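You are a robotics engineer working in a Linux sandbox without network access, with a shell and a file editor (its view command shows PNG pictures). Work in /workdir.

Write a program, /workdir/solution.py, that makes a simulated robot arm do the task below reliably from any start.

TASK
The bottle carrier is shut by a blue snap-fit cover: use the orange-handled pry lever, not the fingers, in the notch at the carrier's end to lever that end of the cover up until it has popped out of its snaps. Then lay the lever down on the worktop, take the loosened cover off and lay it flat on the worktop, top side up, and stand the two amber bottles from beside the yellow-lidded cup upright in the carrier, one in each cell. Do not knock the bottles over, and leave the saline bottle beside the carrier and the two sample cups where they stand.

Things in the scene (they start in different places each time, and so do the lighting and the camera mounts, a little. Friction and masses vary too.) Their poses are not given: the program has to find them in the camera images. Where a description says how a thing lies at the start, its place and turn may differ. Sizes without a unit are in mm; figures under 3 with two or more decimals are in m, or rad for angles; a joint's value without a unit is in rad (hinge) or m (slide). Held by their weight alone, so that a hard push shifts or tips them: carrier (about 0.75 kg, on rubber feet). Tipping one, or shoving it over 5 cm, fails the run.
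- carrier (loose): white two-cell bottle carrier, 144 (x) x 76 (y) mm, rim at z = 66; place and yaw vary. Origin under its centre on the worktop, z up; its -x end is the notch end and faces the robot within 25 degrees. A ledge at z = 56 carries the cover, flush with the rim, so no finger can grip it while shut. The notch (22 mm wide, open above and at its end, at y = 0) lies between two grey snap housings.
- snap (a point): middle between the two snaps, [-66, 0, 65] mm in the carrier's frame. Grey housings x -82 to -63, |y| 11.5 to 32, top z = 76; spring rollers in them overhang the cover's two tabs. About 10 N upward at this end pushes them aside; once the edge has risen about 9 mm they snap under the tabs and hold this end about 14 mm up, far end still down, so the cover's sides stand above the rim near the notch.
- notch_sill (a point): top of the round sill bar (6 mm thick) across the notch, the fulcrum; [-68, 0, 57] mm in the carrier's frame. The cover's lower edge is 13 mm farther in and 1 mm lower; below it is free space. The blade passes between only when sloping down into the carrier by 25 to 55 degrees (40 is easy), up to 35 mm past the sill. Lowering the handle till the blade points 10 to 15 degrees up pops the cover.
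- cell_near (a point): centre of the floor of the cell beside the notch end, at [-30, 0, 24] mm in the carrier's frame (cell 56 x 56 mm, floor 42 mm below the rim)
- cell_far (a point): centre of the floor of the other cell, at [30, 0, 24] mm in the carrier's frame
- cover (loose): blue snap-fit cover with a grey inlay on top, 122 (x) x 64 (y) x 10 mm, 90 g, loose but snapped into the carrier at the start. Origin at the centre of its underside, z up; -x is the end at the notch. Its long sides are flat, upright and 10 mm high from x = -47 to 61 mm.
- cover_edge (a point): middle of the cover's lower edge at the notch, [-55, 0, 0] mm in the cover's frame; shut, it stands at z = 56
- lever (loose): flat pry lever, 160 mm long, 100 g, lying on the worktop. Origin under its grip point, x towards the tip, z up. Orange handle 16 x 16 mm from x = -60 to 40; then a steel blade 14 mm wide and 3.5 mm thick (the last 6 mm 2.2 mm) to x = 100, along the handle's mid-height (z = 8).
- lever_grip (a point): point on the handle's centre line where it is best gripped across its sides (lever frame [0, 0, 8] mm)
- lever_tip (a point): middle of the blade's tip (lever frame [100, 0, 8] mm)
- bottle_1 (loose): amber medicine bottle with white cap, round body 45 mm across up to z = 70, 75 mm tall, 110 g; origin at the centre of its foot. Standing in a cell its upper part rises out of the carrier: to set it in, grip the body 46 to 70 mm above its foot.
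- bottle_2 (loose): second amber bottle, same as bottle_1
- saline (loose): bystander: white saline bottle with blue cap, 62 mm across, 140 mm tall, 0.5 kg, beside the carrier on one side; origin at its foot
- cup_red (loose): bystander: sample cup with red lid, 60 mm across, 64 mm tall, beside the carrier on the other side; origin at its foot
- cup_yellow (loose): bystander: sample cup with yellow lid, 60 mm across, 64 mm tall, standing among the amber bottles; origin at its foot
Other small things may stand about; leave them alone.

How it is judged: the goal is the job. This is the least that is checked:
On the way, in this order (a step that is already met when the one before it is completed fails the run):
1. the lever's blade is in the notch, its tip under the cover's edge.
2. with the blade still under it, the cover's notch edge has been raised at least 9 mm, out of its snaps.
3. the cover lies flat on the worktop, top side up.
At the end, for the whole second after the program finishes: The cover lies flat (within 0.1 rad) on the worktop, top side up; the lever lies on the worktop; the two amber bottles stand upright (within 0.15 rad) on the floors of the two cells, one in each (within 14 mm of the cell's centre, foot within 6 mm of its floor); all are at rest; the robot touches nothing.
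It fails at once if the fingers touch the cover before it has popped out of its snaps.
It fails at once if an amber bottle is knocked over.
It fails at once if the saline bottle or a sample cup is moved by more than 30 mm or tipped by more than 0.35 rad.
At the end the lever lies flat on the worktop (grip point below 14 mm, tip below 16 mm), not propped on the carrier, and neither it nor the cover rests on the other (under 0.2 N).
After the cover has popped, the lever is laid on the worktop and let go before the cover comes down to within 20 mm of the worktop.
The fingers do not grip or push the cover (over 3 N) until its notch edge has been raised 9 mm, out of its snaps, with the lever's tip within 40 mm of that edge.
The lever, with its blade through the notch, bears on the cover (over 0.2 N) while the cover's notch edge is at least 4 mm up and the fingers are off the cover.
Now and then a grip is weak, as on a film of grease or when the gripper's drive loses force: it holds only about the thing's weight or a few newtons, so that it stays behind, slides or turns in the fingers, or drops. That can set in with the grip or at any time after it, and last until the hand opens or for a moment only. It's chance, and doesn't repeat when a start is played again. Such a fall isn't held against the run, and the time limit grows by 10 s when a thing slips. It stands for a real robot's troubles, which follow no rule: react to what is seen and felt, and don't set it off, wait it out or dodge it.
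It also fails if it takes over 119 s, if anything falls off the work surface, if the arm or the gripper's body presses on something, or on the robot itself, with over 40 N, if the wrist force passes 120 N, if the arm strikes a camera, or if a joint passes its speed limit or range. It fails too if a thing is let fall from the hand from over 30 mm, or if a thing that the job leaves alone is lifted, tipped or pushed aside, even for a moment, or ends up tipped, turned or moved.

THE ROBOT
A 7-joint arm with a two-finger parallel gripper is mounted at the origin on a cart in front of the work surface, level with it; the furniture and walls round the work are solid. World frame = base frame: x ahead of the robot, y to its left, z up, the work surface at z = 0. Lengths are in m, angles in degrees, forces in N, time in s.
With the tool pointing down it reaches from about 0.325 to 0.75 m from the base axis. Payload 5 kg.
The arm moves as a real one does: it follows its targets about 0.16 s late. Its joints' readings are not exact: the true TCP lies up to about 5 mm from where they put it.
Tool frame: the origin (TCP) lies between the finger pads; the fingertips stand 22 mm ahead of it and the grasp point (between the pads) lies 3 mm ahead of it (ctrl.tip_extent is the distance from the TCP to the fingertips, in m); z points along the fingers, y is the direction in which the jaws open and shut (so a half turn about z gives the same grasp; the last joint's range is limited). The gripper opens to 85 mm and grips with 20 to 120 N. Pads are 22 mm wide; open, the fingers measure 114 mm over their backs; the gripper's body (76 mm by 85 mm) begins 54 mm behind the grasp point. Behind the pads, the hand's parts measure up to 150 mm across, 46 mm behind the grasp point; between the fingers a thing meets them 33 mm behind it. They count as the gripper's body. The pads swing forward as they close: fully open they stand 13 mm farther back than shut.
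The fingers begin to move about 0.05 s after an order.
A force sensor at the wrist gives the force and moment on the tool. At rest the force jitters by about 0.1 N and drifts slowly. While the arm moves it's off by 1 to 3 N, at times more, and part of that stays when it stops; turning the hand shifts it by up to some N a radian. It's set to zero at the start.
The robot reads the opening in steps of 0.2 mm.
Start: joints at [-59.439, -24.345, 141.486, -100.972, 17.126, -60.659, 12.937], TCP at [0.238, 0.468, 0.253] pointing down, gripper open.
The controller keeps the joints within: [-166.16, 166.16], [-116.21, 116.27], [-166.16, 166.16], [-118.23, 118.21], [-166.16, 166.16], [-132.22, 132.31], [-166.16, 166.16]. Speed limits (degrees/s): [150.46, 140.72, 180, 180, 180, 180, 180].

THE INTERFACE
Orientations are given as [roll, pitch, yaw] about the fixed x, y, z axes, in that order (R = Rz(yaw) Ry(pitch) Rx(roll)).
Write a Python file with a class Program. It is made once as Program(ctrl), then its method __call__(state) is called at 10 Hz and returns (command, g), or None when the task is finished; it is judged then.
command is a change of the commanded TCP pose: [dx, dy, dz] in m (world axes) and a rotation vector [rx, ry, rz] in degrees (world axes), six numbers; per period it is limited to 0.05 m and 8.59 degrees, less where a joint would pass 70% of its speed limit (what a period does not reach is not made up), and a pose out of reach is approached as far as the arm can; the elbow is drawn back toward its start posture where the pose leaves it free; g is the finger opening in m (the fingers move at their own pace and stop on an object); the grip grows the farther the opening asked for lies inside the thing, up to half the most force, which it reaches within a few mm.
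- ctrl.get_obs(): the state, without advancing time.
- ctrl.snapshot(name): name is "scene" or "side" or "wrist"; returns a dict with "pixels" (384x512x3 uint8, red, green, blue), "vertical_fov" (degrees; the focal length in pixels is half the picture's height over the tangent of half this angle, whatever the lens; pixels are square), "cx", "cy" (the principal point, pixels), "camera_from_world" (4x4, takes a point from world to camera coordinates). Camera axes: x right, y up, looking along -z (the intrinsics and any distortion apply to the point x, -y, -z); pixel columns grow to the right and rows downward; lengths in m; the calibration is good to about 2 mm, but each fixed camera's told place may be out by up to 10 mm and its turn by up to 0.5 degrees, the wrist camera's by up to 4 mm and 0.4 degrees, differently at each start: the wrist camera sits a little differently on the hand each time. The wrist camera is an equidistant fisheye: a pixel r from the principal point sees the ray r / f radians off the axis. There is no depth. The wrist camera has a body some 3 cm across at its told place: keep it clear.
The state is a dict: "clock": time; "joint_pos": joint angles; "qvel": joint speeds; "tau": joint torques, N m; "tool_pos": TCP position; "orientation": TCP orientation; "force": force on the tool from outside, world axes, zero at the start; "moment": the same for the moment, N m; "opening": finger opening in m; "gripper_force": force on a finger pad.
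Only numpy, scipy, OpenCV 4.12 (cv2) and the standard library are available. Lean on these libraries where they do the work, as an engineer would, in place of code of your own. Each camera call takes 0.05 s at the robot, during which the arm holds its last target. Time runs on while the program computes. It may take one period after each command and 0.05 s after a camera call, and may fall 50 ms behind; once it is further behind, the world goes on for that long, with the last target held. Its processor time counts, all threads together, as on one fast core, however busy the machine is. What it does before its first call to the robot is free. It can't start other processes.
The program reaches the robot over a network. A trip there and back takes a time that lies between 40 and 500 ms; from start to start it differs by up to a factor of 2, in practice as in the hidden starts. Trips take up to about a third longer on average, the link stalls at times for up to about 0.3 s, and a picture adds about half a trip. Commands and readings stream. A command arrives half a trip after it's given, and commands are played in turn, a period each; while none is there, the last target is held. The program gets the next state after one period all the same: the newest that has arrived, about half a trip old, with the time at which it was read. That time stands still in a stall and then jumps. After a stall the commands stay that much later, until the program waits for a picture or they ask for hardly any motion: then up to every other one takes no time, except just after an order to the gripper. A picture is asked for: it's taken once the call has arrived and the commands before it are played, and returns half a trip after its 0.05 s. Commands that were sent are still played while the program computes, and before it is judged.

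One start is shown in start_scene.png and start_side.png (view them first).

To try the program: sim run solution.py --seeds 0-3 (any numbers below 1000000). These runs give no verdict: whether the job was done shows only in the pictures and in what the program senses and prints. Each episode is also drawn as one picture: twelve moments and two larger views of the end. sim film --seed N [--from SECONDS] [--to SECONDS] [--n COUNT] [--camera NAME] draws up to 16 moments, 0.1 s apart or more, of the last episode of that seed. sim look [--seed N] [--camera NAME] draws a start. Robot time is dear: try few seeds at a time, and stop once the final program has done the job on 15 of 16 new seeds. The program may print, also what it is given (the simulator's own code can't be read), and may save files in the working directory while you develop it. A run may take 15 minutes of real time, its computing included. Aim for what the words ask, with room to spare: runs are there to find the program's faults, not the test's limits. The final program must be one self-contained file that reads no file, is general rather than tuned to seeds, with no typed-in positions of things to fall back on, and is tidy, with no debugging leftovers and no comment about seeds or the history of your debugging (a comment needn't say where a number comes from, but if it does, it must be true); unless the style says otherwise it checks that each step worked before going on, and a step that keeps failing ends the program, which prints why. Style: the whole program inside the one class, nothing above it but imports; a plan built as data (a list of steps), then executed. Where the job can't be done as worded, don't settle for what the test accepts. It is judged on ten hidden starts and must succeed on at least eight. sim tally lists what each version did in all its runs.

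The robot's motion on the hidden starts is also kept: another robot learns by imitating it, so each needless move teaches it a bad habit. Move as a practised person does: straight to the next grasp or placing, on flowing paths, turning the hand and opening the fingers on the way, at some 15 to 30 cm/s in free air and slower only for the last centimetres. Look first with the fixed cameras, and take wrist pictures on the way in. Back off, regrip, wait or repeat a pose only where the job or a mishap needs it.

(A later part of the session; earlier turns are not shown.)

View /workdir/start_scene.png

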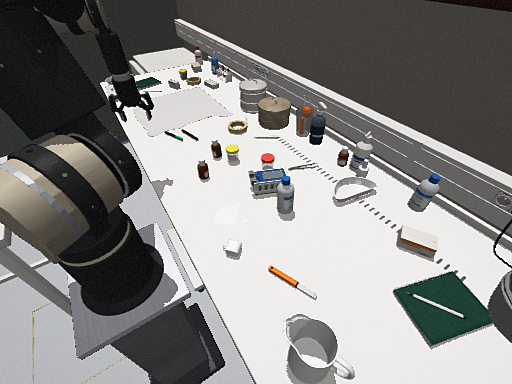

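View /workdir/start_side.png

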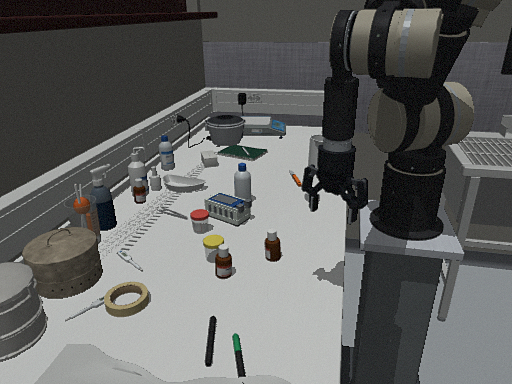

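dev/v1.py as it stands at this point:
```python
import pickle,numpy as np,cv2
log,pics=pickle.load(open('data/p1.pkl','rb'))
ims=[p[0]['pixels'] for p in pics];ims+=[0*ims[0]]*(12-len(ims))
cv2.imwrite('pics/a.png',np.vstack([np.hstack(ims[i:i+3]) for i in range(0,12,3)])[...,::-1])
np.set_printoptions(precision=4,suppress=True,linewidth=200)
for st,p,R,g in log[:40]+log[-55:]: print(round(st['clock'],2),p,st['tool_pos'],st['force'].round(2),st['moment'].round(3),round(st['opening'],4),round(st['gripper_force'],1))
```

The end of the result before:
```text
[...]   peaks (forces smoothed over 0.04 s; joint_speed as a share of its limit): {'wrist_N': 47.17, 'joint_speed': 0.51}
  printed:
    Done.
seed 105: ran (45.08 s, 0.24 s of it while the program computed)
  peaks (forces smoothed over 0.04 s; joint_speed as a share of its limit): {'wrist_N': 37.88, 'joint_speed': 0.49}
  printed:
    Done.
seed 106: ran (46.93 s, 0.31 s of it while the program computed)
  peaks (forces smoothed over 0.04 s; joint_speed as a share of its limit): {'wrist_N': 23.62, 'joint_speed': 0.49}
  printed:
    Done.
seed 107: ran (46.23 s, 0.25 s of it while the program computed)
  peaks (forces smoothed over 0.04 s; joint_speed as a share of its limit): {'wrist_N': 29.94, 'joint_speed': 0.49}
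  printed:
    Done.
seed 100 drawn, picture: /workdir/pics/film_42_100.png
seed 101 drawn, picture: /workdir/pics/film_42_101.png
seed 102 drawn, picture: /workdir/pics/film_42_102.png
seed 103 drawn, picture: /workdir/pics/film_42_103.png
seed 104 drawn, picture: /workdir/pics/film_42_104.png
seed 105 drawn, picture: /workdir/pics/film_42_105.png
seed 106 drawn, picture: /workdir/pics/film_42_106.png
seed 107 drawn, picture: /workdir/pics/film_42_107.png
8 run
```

```bash
cd /workdir && cat > dev/ends.py <<'EOF'
import sys,cv2,numpy as np
ims=[cv2.putText(cv2.resize(cv2.imread(f)[675:],(960,360),interpolation=cv2.INTER_AREA),f[-7:-4],(100,25),0,.8,(0,0,255),2) for f in sys.argv[1:]]
ims+=[0*ims[0]]*(len(ims)%2)
cv2.imwrite('pics/a.png',np.vstack([np.hstack(ims[i:i+2]) for i in range(0,len(ims),2)]))
EOF
python3 dev/ends.py pics/film_42_10*.png
```

View /workdir/pics/a.png

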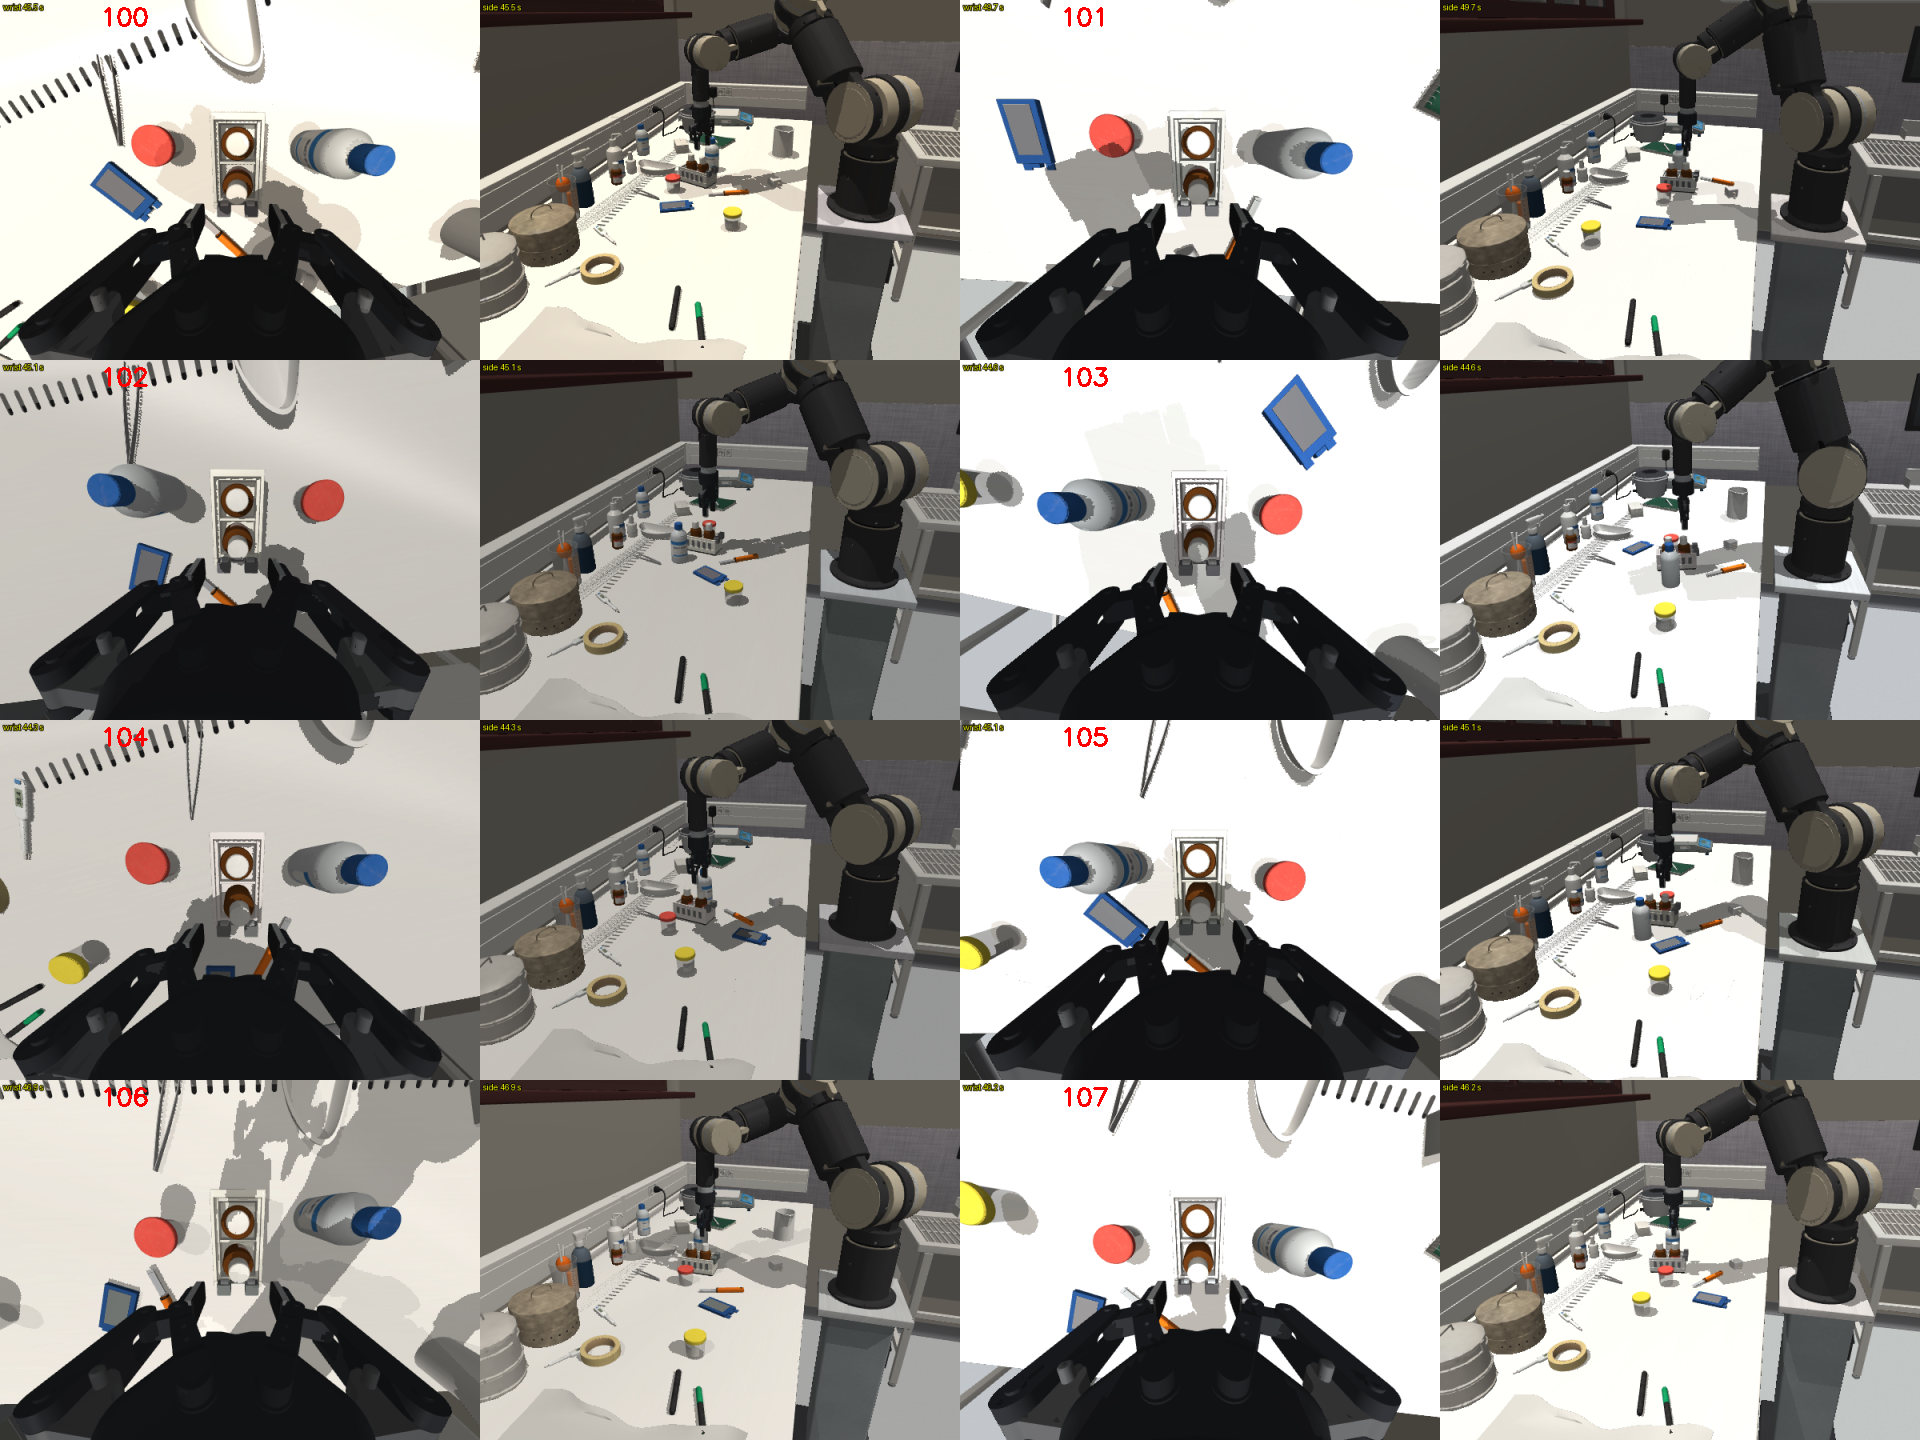

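```bash
cd /workdir && sim run solution.py --seeds 108-115 | tee dev/last.txt; python3 dev/ends.py $(grep -o '/workdir/pics/film[^ ]*png' dev/last.txt); sim tally
```

View /workdir/pics/a.png

```text
seed 108: ran (44.18 s, 0.28 s of it while the program computed)
  peaks (forces smoothed over 0.04 s; joint_speed as a share of its limit): {'wrist_N': 33.9, 'joint_speed': 0.49}
  printed:
    Done.
seed 109: ran (47.33 s, 0.25 s of it while the program computed)
  peaks (forces smoothed over 0.04 s; joint_speed as a share of its limit): {'wrist_N': 31.63, 'joint_speed': 0.51}
  printed:
    Done.
seed 110: ran (50.07 s, 0.38 s of it while the program computed)
  peaks (forces smoothed over 0.04 s; joint_speed as a share of its limit): {'wrist_N': 29.39, 'joint_speed': 0.5}
  printed:
    20.8 s, lay lever: lever does not lie where it was laid
    Done.
seed 111: ran (54.85 s, 0.33 s of it while the program computed)
  peaks (forces smoothed over 0.04 s; joint_speed as a share of its limit): {'wrist_N': 42.19, 'joint_speed': 0.5}
  printed:
    9.1 s, insert blade: lever has slipped out of the fingers
    Done.
seed 112: ran (49.93 s, 0.32 s of it while the program computed)
  peaks (forces smoothed over 0.04 s; joint_speed as a share of its limit): {'wrist_N': 26.79, 'joint_speed': 0.5}
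  printed:
    Done.
seed 113: ran (45.67 s, 0.25 s of it while the program computed)
  peaks (forces smoothed over 0.04 s; joint_speed as a share of its limit): {'wrist_N': 35.88, 'joint_speed': 0.51}
  printed:
    Done.
seed 114: ran (48.86 s, 0.26 s of it while the program computed)
  peaks (forces smoothed over 0.04 s; joint_speed as a share of its limit): {'wrist_N': 44.64, 'joint_speed': 0.52}
  printed:
    Done.
seed 115: ran (47.72 s, 0.24 s of it while the program computed)
  peaks (forces smoothed over 0.04 s; joint_speed as a share of its limit): {'wrist_N': 40.92, 'joint_speed': 0.46}
  printed:
    Done.
seed 108 drawn, picture: /workdir/pics/film_50_108.png
seed 109 drawn, picture: /workdir/pics/film_50_109.png
seed 110 drawn, picture: /workdir/pics/film_50_110.png
seed 111 drawn, picture: /workdir/pics/film_50_111.png
seed 112 drawn, picture: /workdir/pics/film_50_112.png
seed 113 drawn, picture: /workdir/pics/film_50_113.png
seed 114 drawn, picture: /workdir/pics/film_50_114.png
seed 115 drawn, picture: /workdir/pics/film_50_115.png
8 run
versions 1-1: 12 runs
version 2, dev/probe1.py: 1 runs, on seeds 0; peak wrist force 3 N, highest fall 0 mm, largest shift of a thing to be left alone 0 mm
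version 3, dev/logged.py: 1 runs, on seeds 0; peak wrist force 49 N, highest fall 1 mm, largest shift of a thing to be left alone 0 mm
version 4, dev/logged.py: 4 runs, on seeds 1-4; peak wrist force 134 N, highest fall 2 mm, largest shift of a thing to be left alone 0 mm
version 5, dev/logged.py: 2 runs, on seeds 4,11; peak wrist force 121 N, highest fall 1 mm, largest shift of a thing to be left alone 0 mm
version 6, dev/logged.py: 2 runs, on seeds 4,11; peak wrist force 46 N, highest fall 1 mm, largest shift of a thing to be left alone 0 mm
version 7, dev/logged.py: 6 runs, on seeds 12-17; peak wrist force 45 N, highest fall 1 mm, largest shift of a thing to be left alone 0 mm
version 8, dev/logged.py: 1 runs, on seeds 13; peak wrist force 29 N, highest fall 27 mm, largest shift of a thing to be left alone 0 mm
version 9, dev/logged.py: 1 runs, on seeds 13; peak wrist force 29 N, highest fall 28 mm, largest shift of a thing to be left alone 0 mm
version 10, dev/logged.py: 1 runs, on seeds 12; peak wrist force 30 N, highest fall 17 mm, largest shift of a thing to be left alone 0 mm
version 11, dev/logged.py: 1 runs, on seeds 12; peak wrist force 48 N, highest fall 33 mm, largest shift of a thing to be left alone 0 mm
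version 12, dev/logged.py: 2 runs, on seeds 18-19; peak wrist force 40 N, highest fall 2 mm, largest shift of a thing to be left alone 0 mm
version 13, solution.py as it stands: 16 runs, on seeds 100-115; peak wrist force 49 N, highest fall 2 mm, largest shift of a thing to be left alone 21 mm
```

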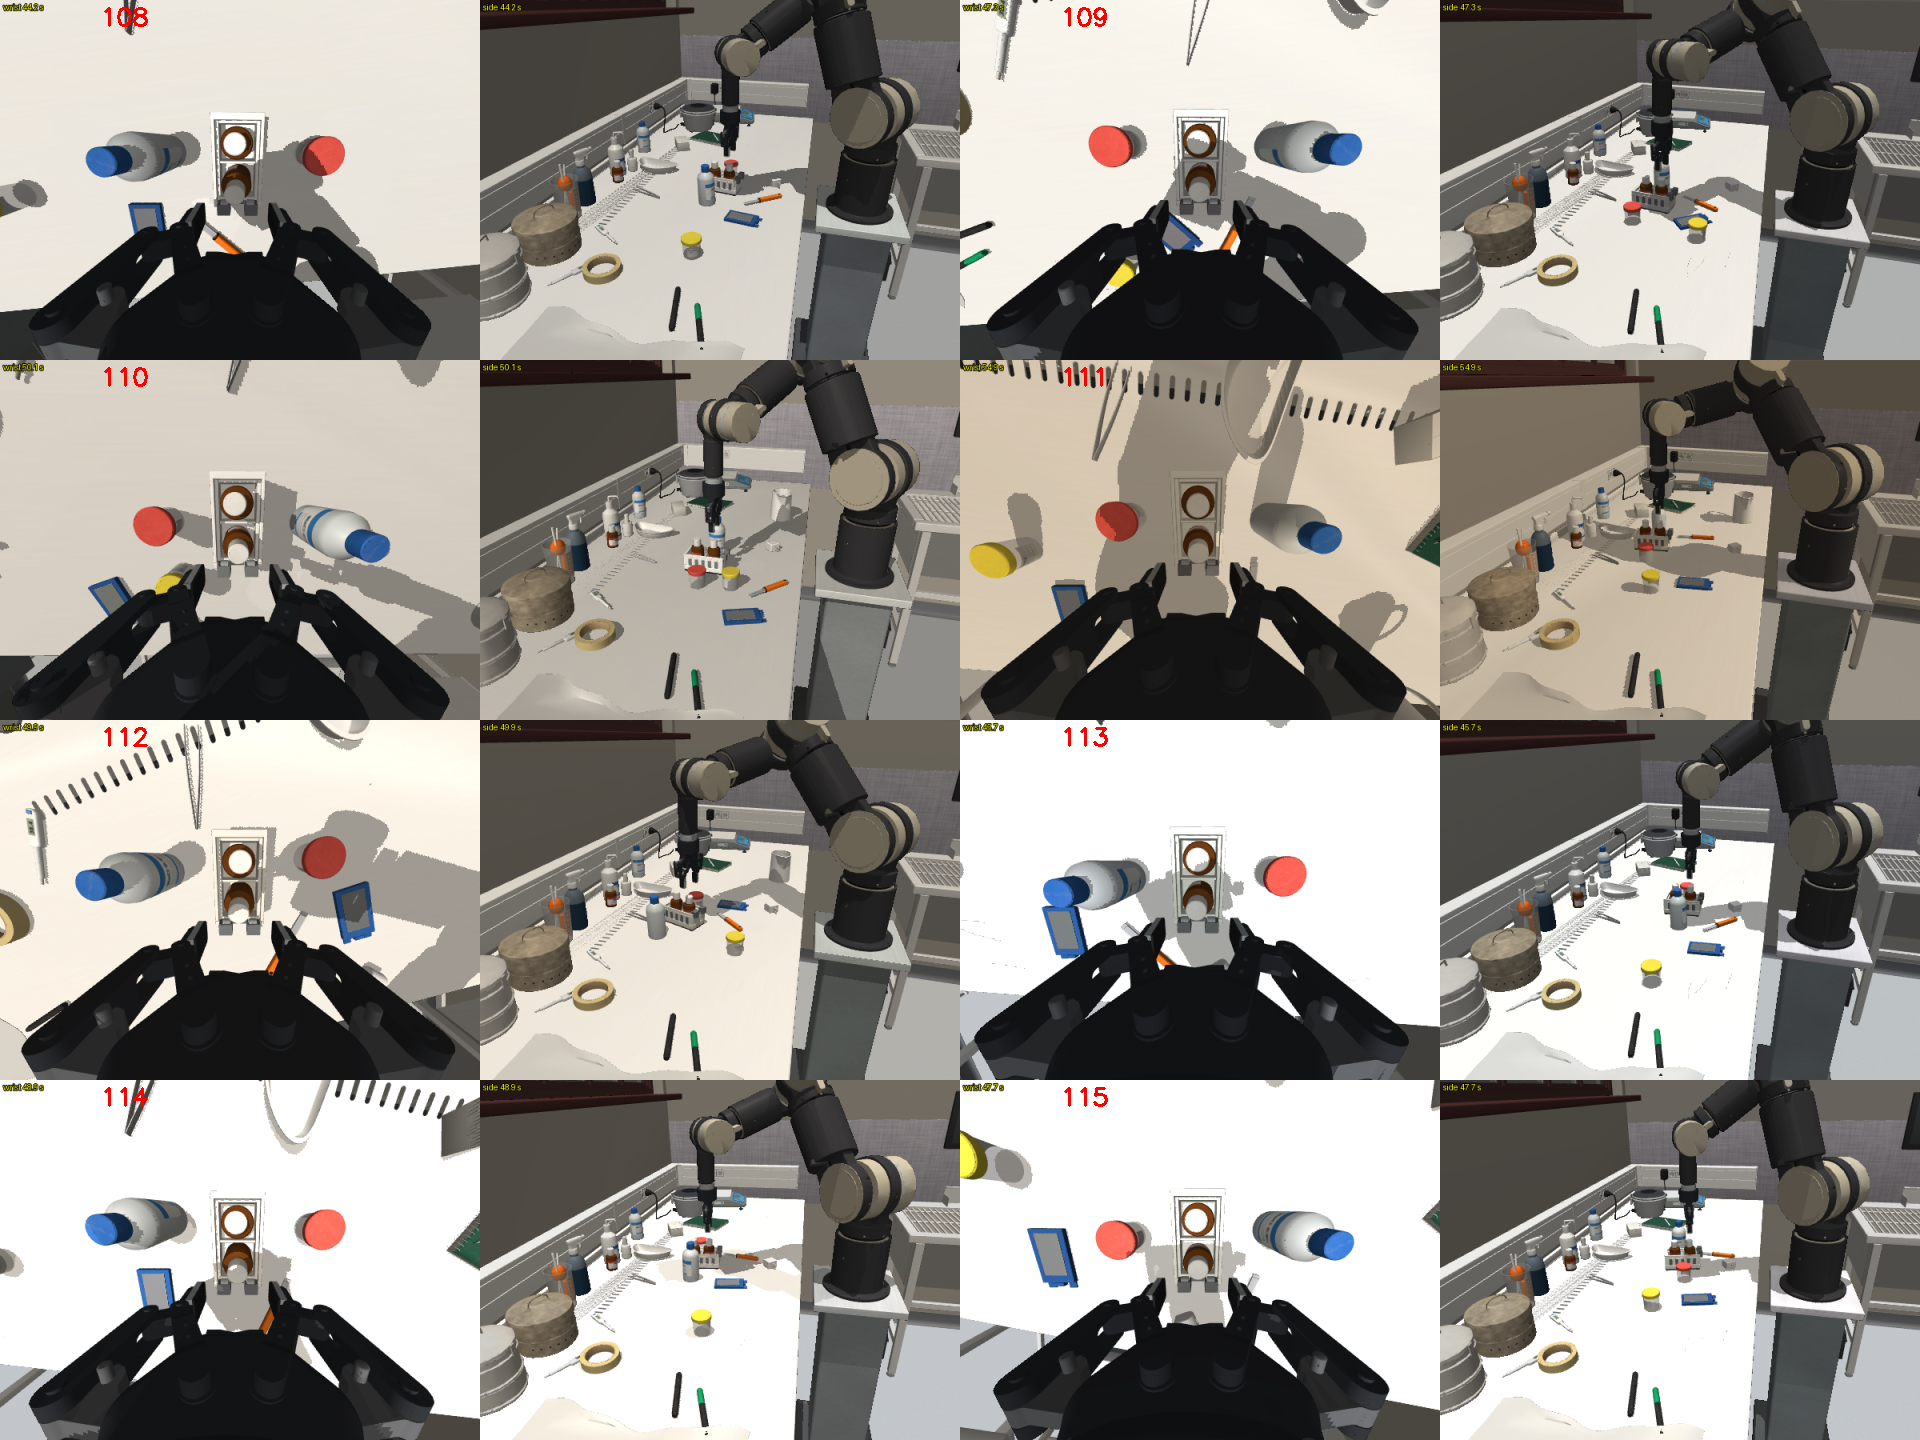

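```bash
cd /workdir && sim film --seed 110 --from 14 --to 21.5 --n 16 --camera wrist;  sim film --seed 110 --from 14 --to 21.5 --n 16 --camera side
```

```text
picture: /workdir/pics/part_2_110.png
picture: /workdir/pics/part_3_110.png
```

View /workdir/pics/part_2_110.png

View /workdir/pics/film_50_110.png

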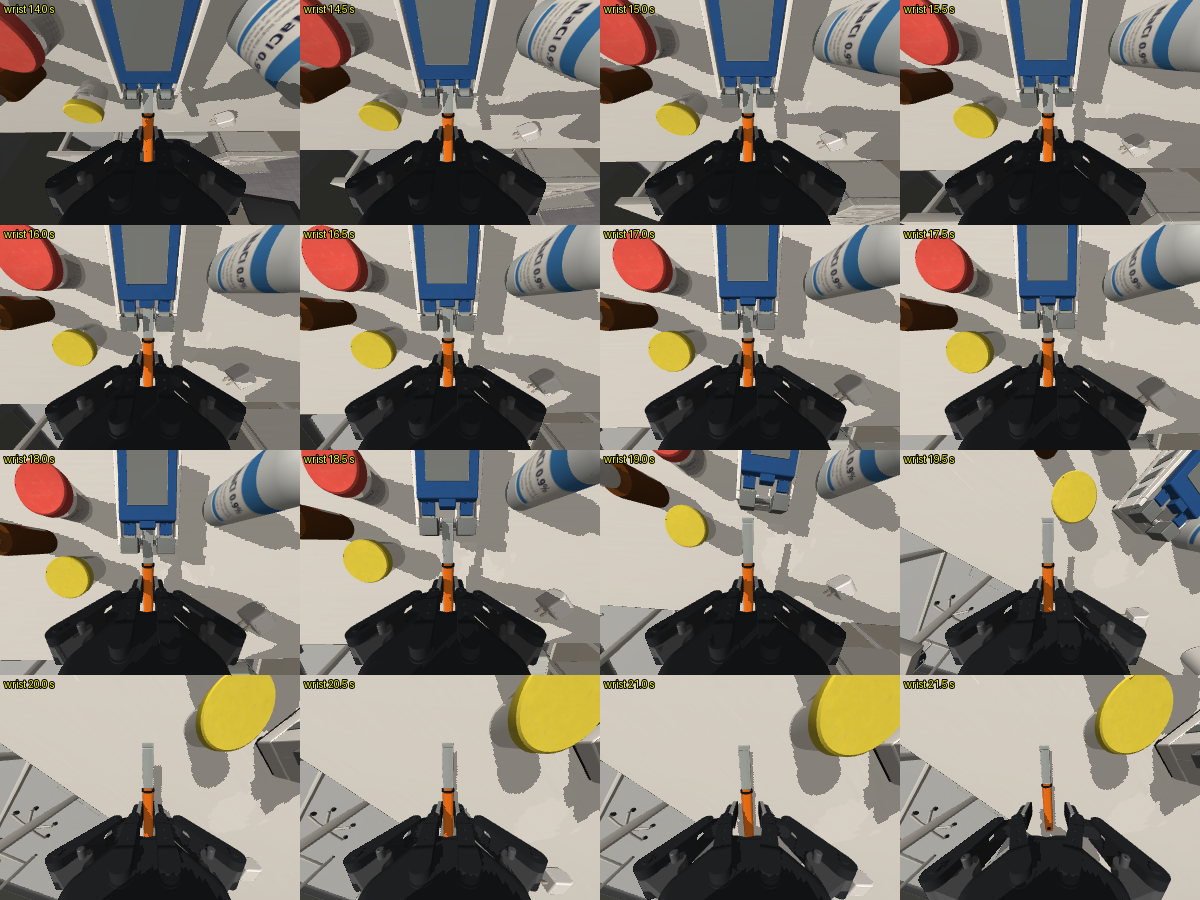

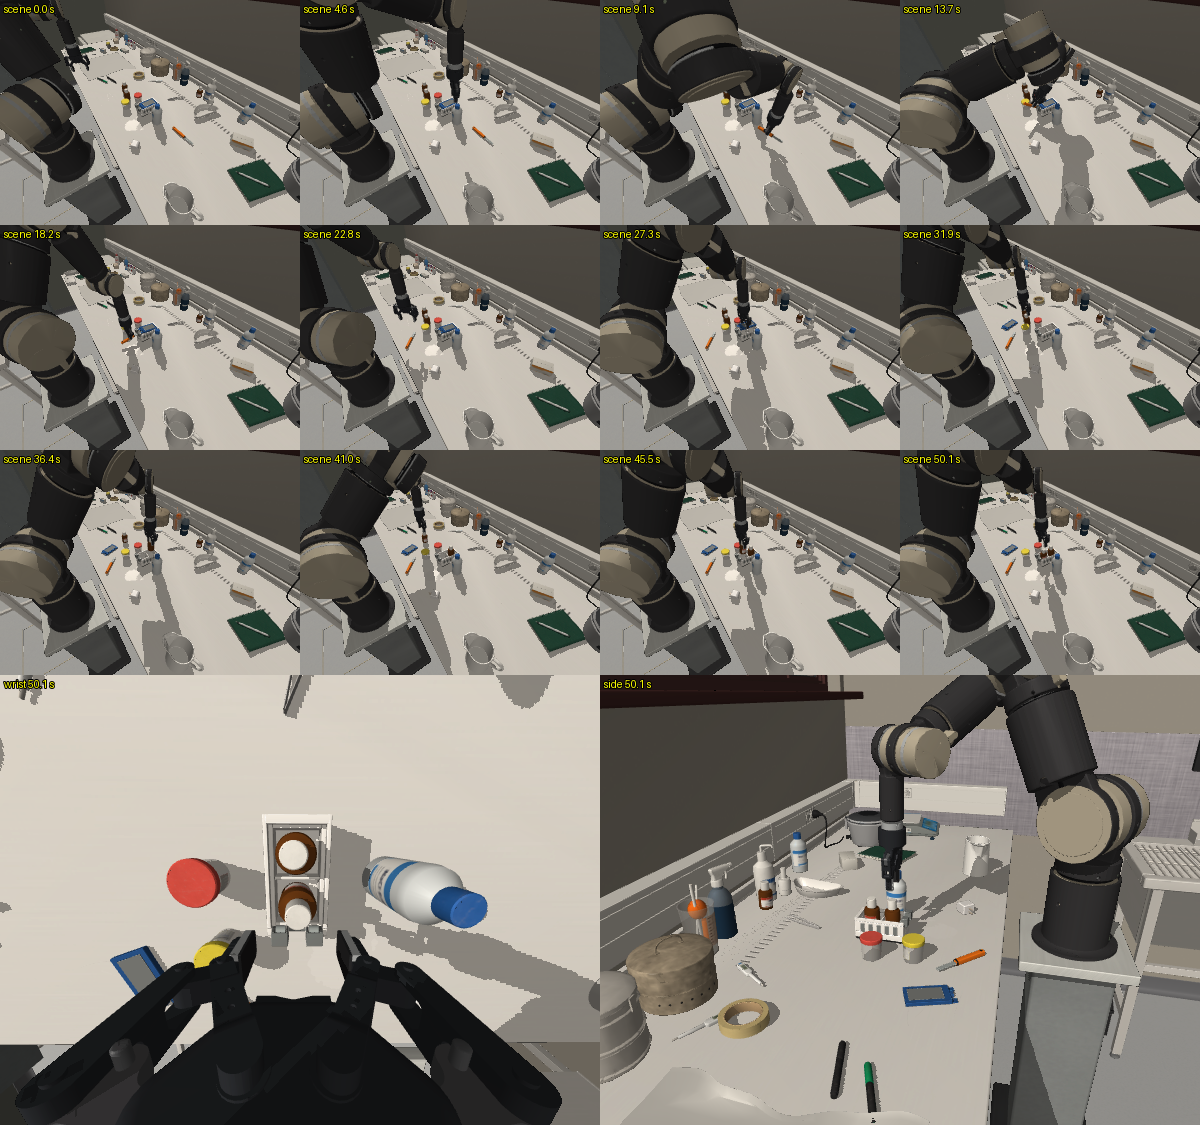

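```bash
cd /workdir && for s in $(seq 100 115); do sim film --seed $s --n 2 --camera side; done > dev/parts.txt; head -3 dev/parts.txt; python3 -c "
import cv2
print(cv2.imread(open('dev/parts.txt').read().split()[1]).shape)"
```

```text
picture: /workdir/pics/part_4_100.png
picture: /workdir/pics/part_5_101.png
picture: /workdir/pics/part_6_102.png
(450, 1200, 3)
```

```bash
cd /workdir && cat > dev/diff.py <<'EOF'
import cv2,numpy as np,sys
ims=[]
for f in open('dev/parts.txt').read().split()[1::2]:
    im=cv2.imread(f);a,b=[cv2.cvtColor(x,cv2.COLOR_BGR2GRAY) for x in(im[:,:600],im[:,600:])]
    ims.append(cv2.putText(cv2.resize(np.dstack([b,b,a])[130:440,60:460],None,fx=1.2,fy=1.2),f[-7:-4],(5,25),0,.8,(0,255,255),2))
cv2.imwrite('pics/a.png',np.vstack([np.hstack(ims[i:i+4]) for i in range(0,16,4)]))
EOF
python3 dev/diff.py
```

View /workdir/pics/a.png

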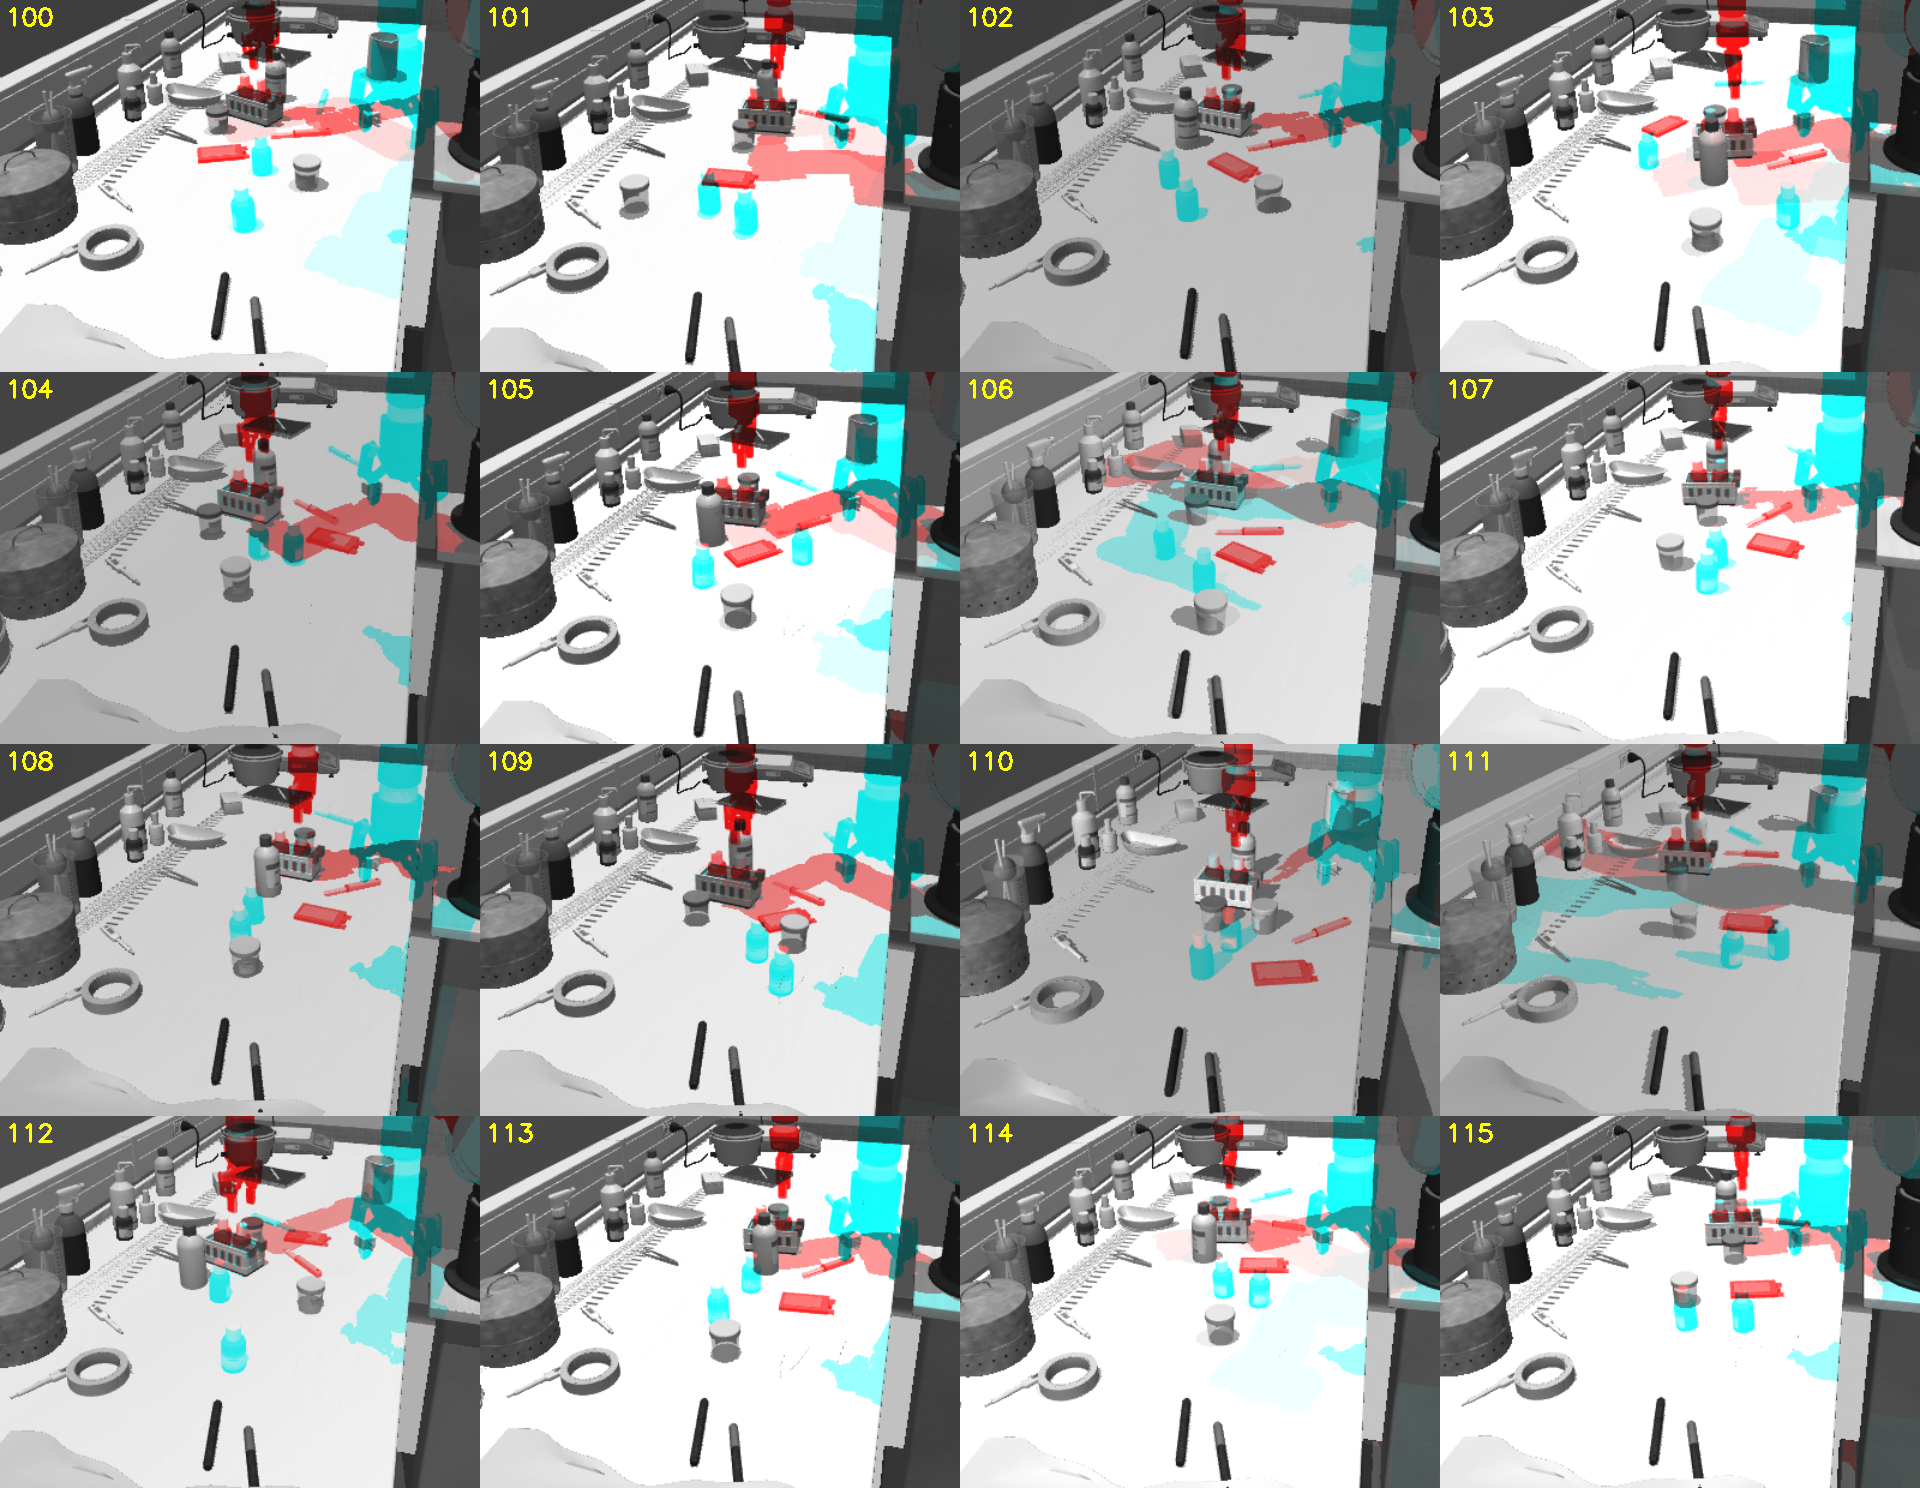

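```bash
cd /workdir && for s in $(seq 100 115); do sim film --seed $s --n 2 --camera scene; done > dev/parts.txt; sed -i 's/\[130:440,60:460\],None,fx=1.2,fy=1.2/[150:450,200:520],None,fx=1.5,fy=1.5/' dev/diff.py; python3 dev/diff.py
```

View /workdir/pics/a.png

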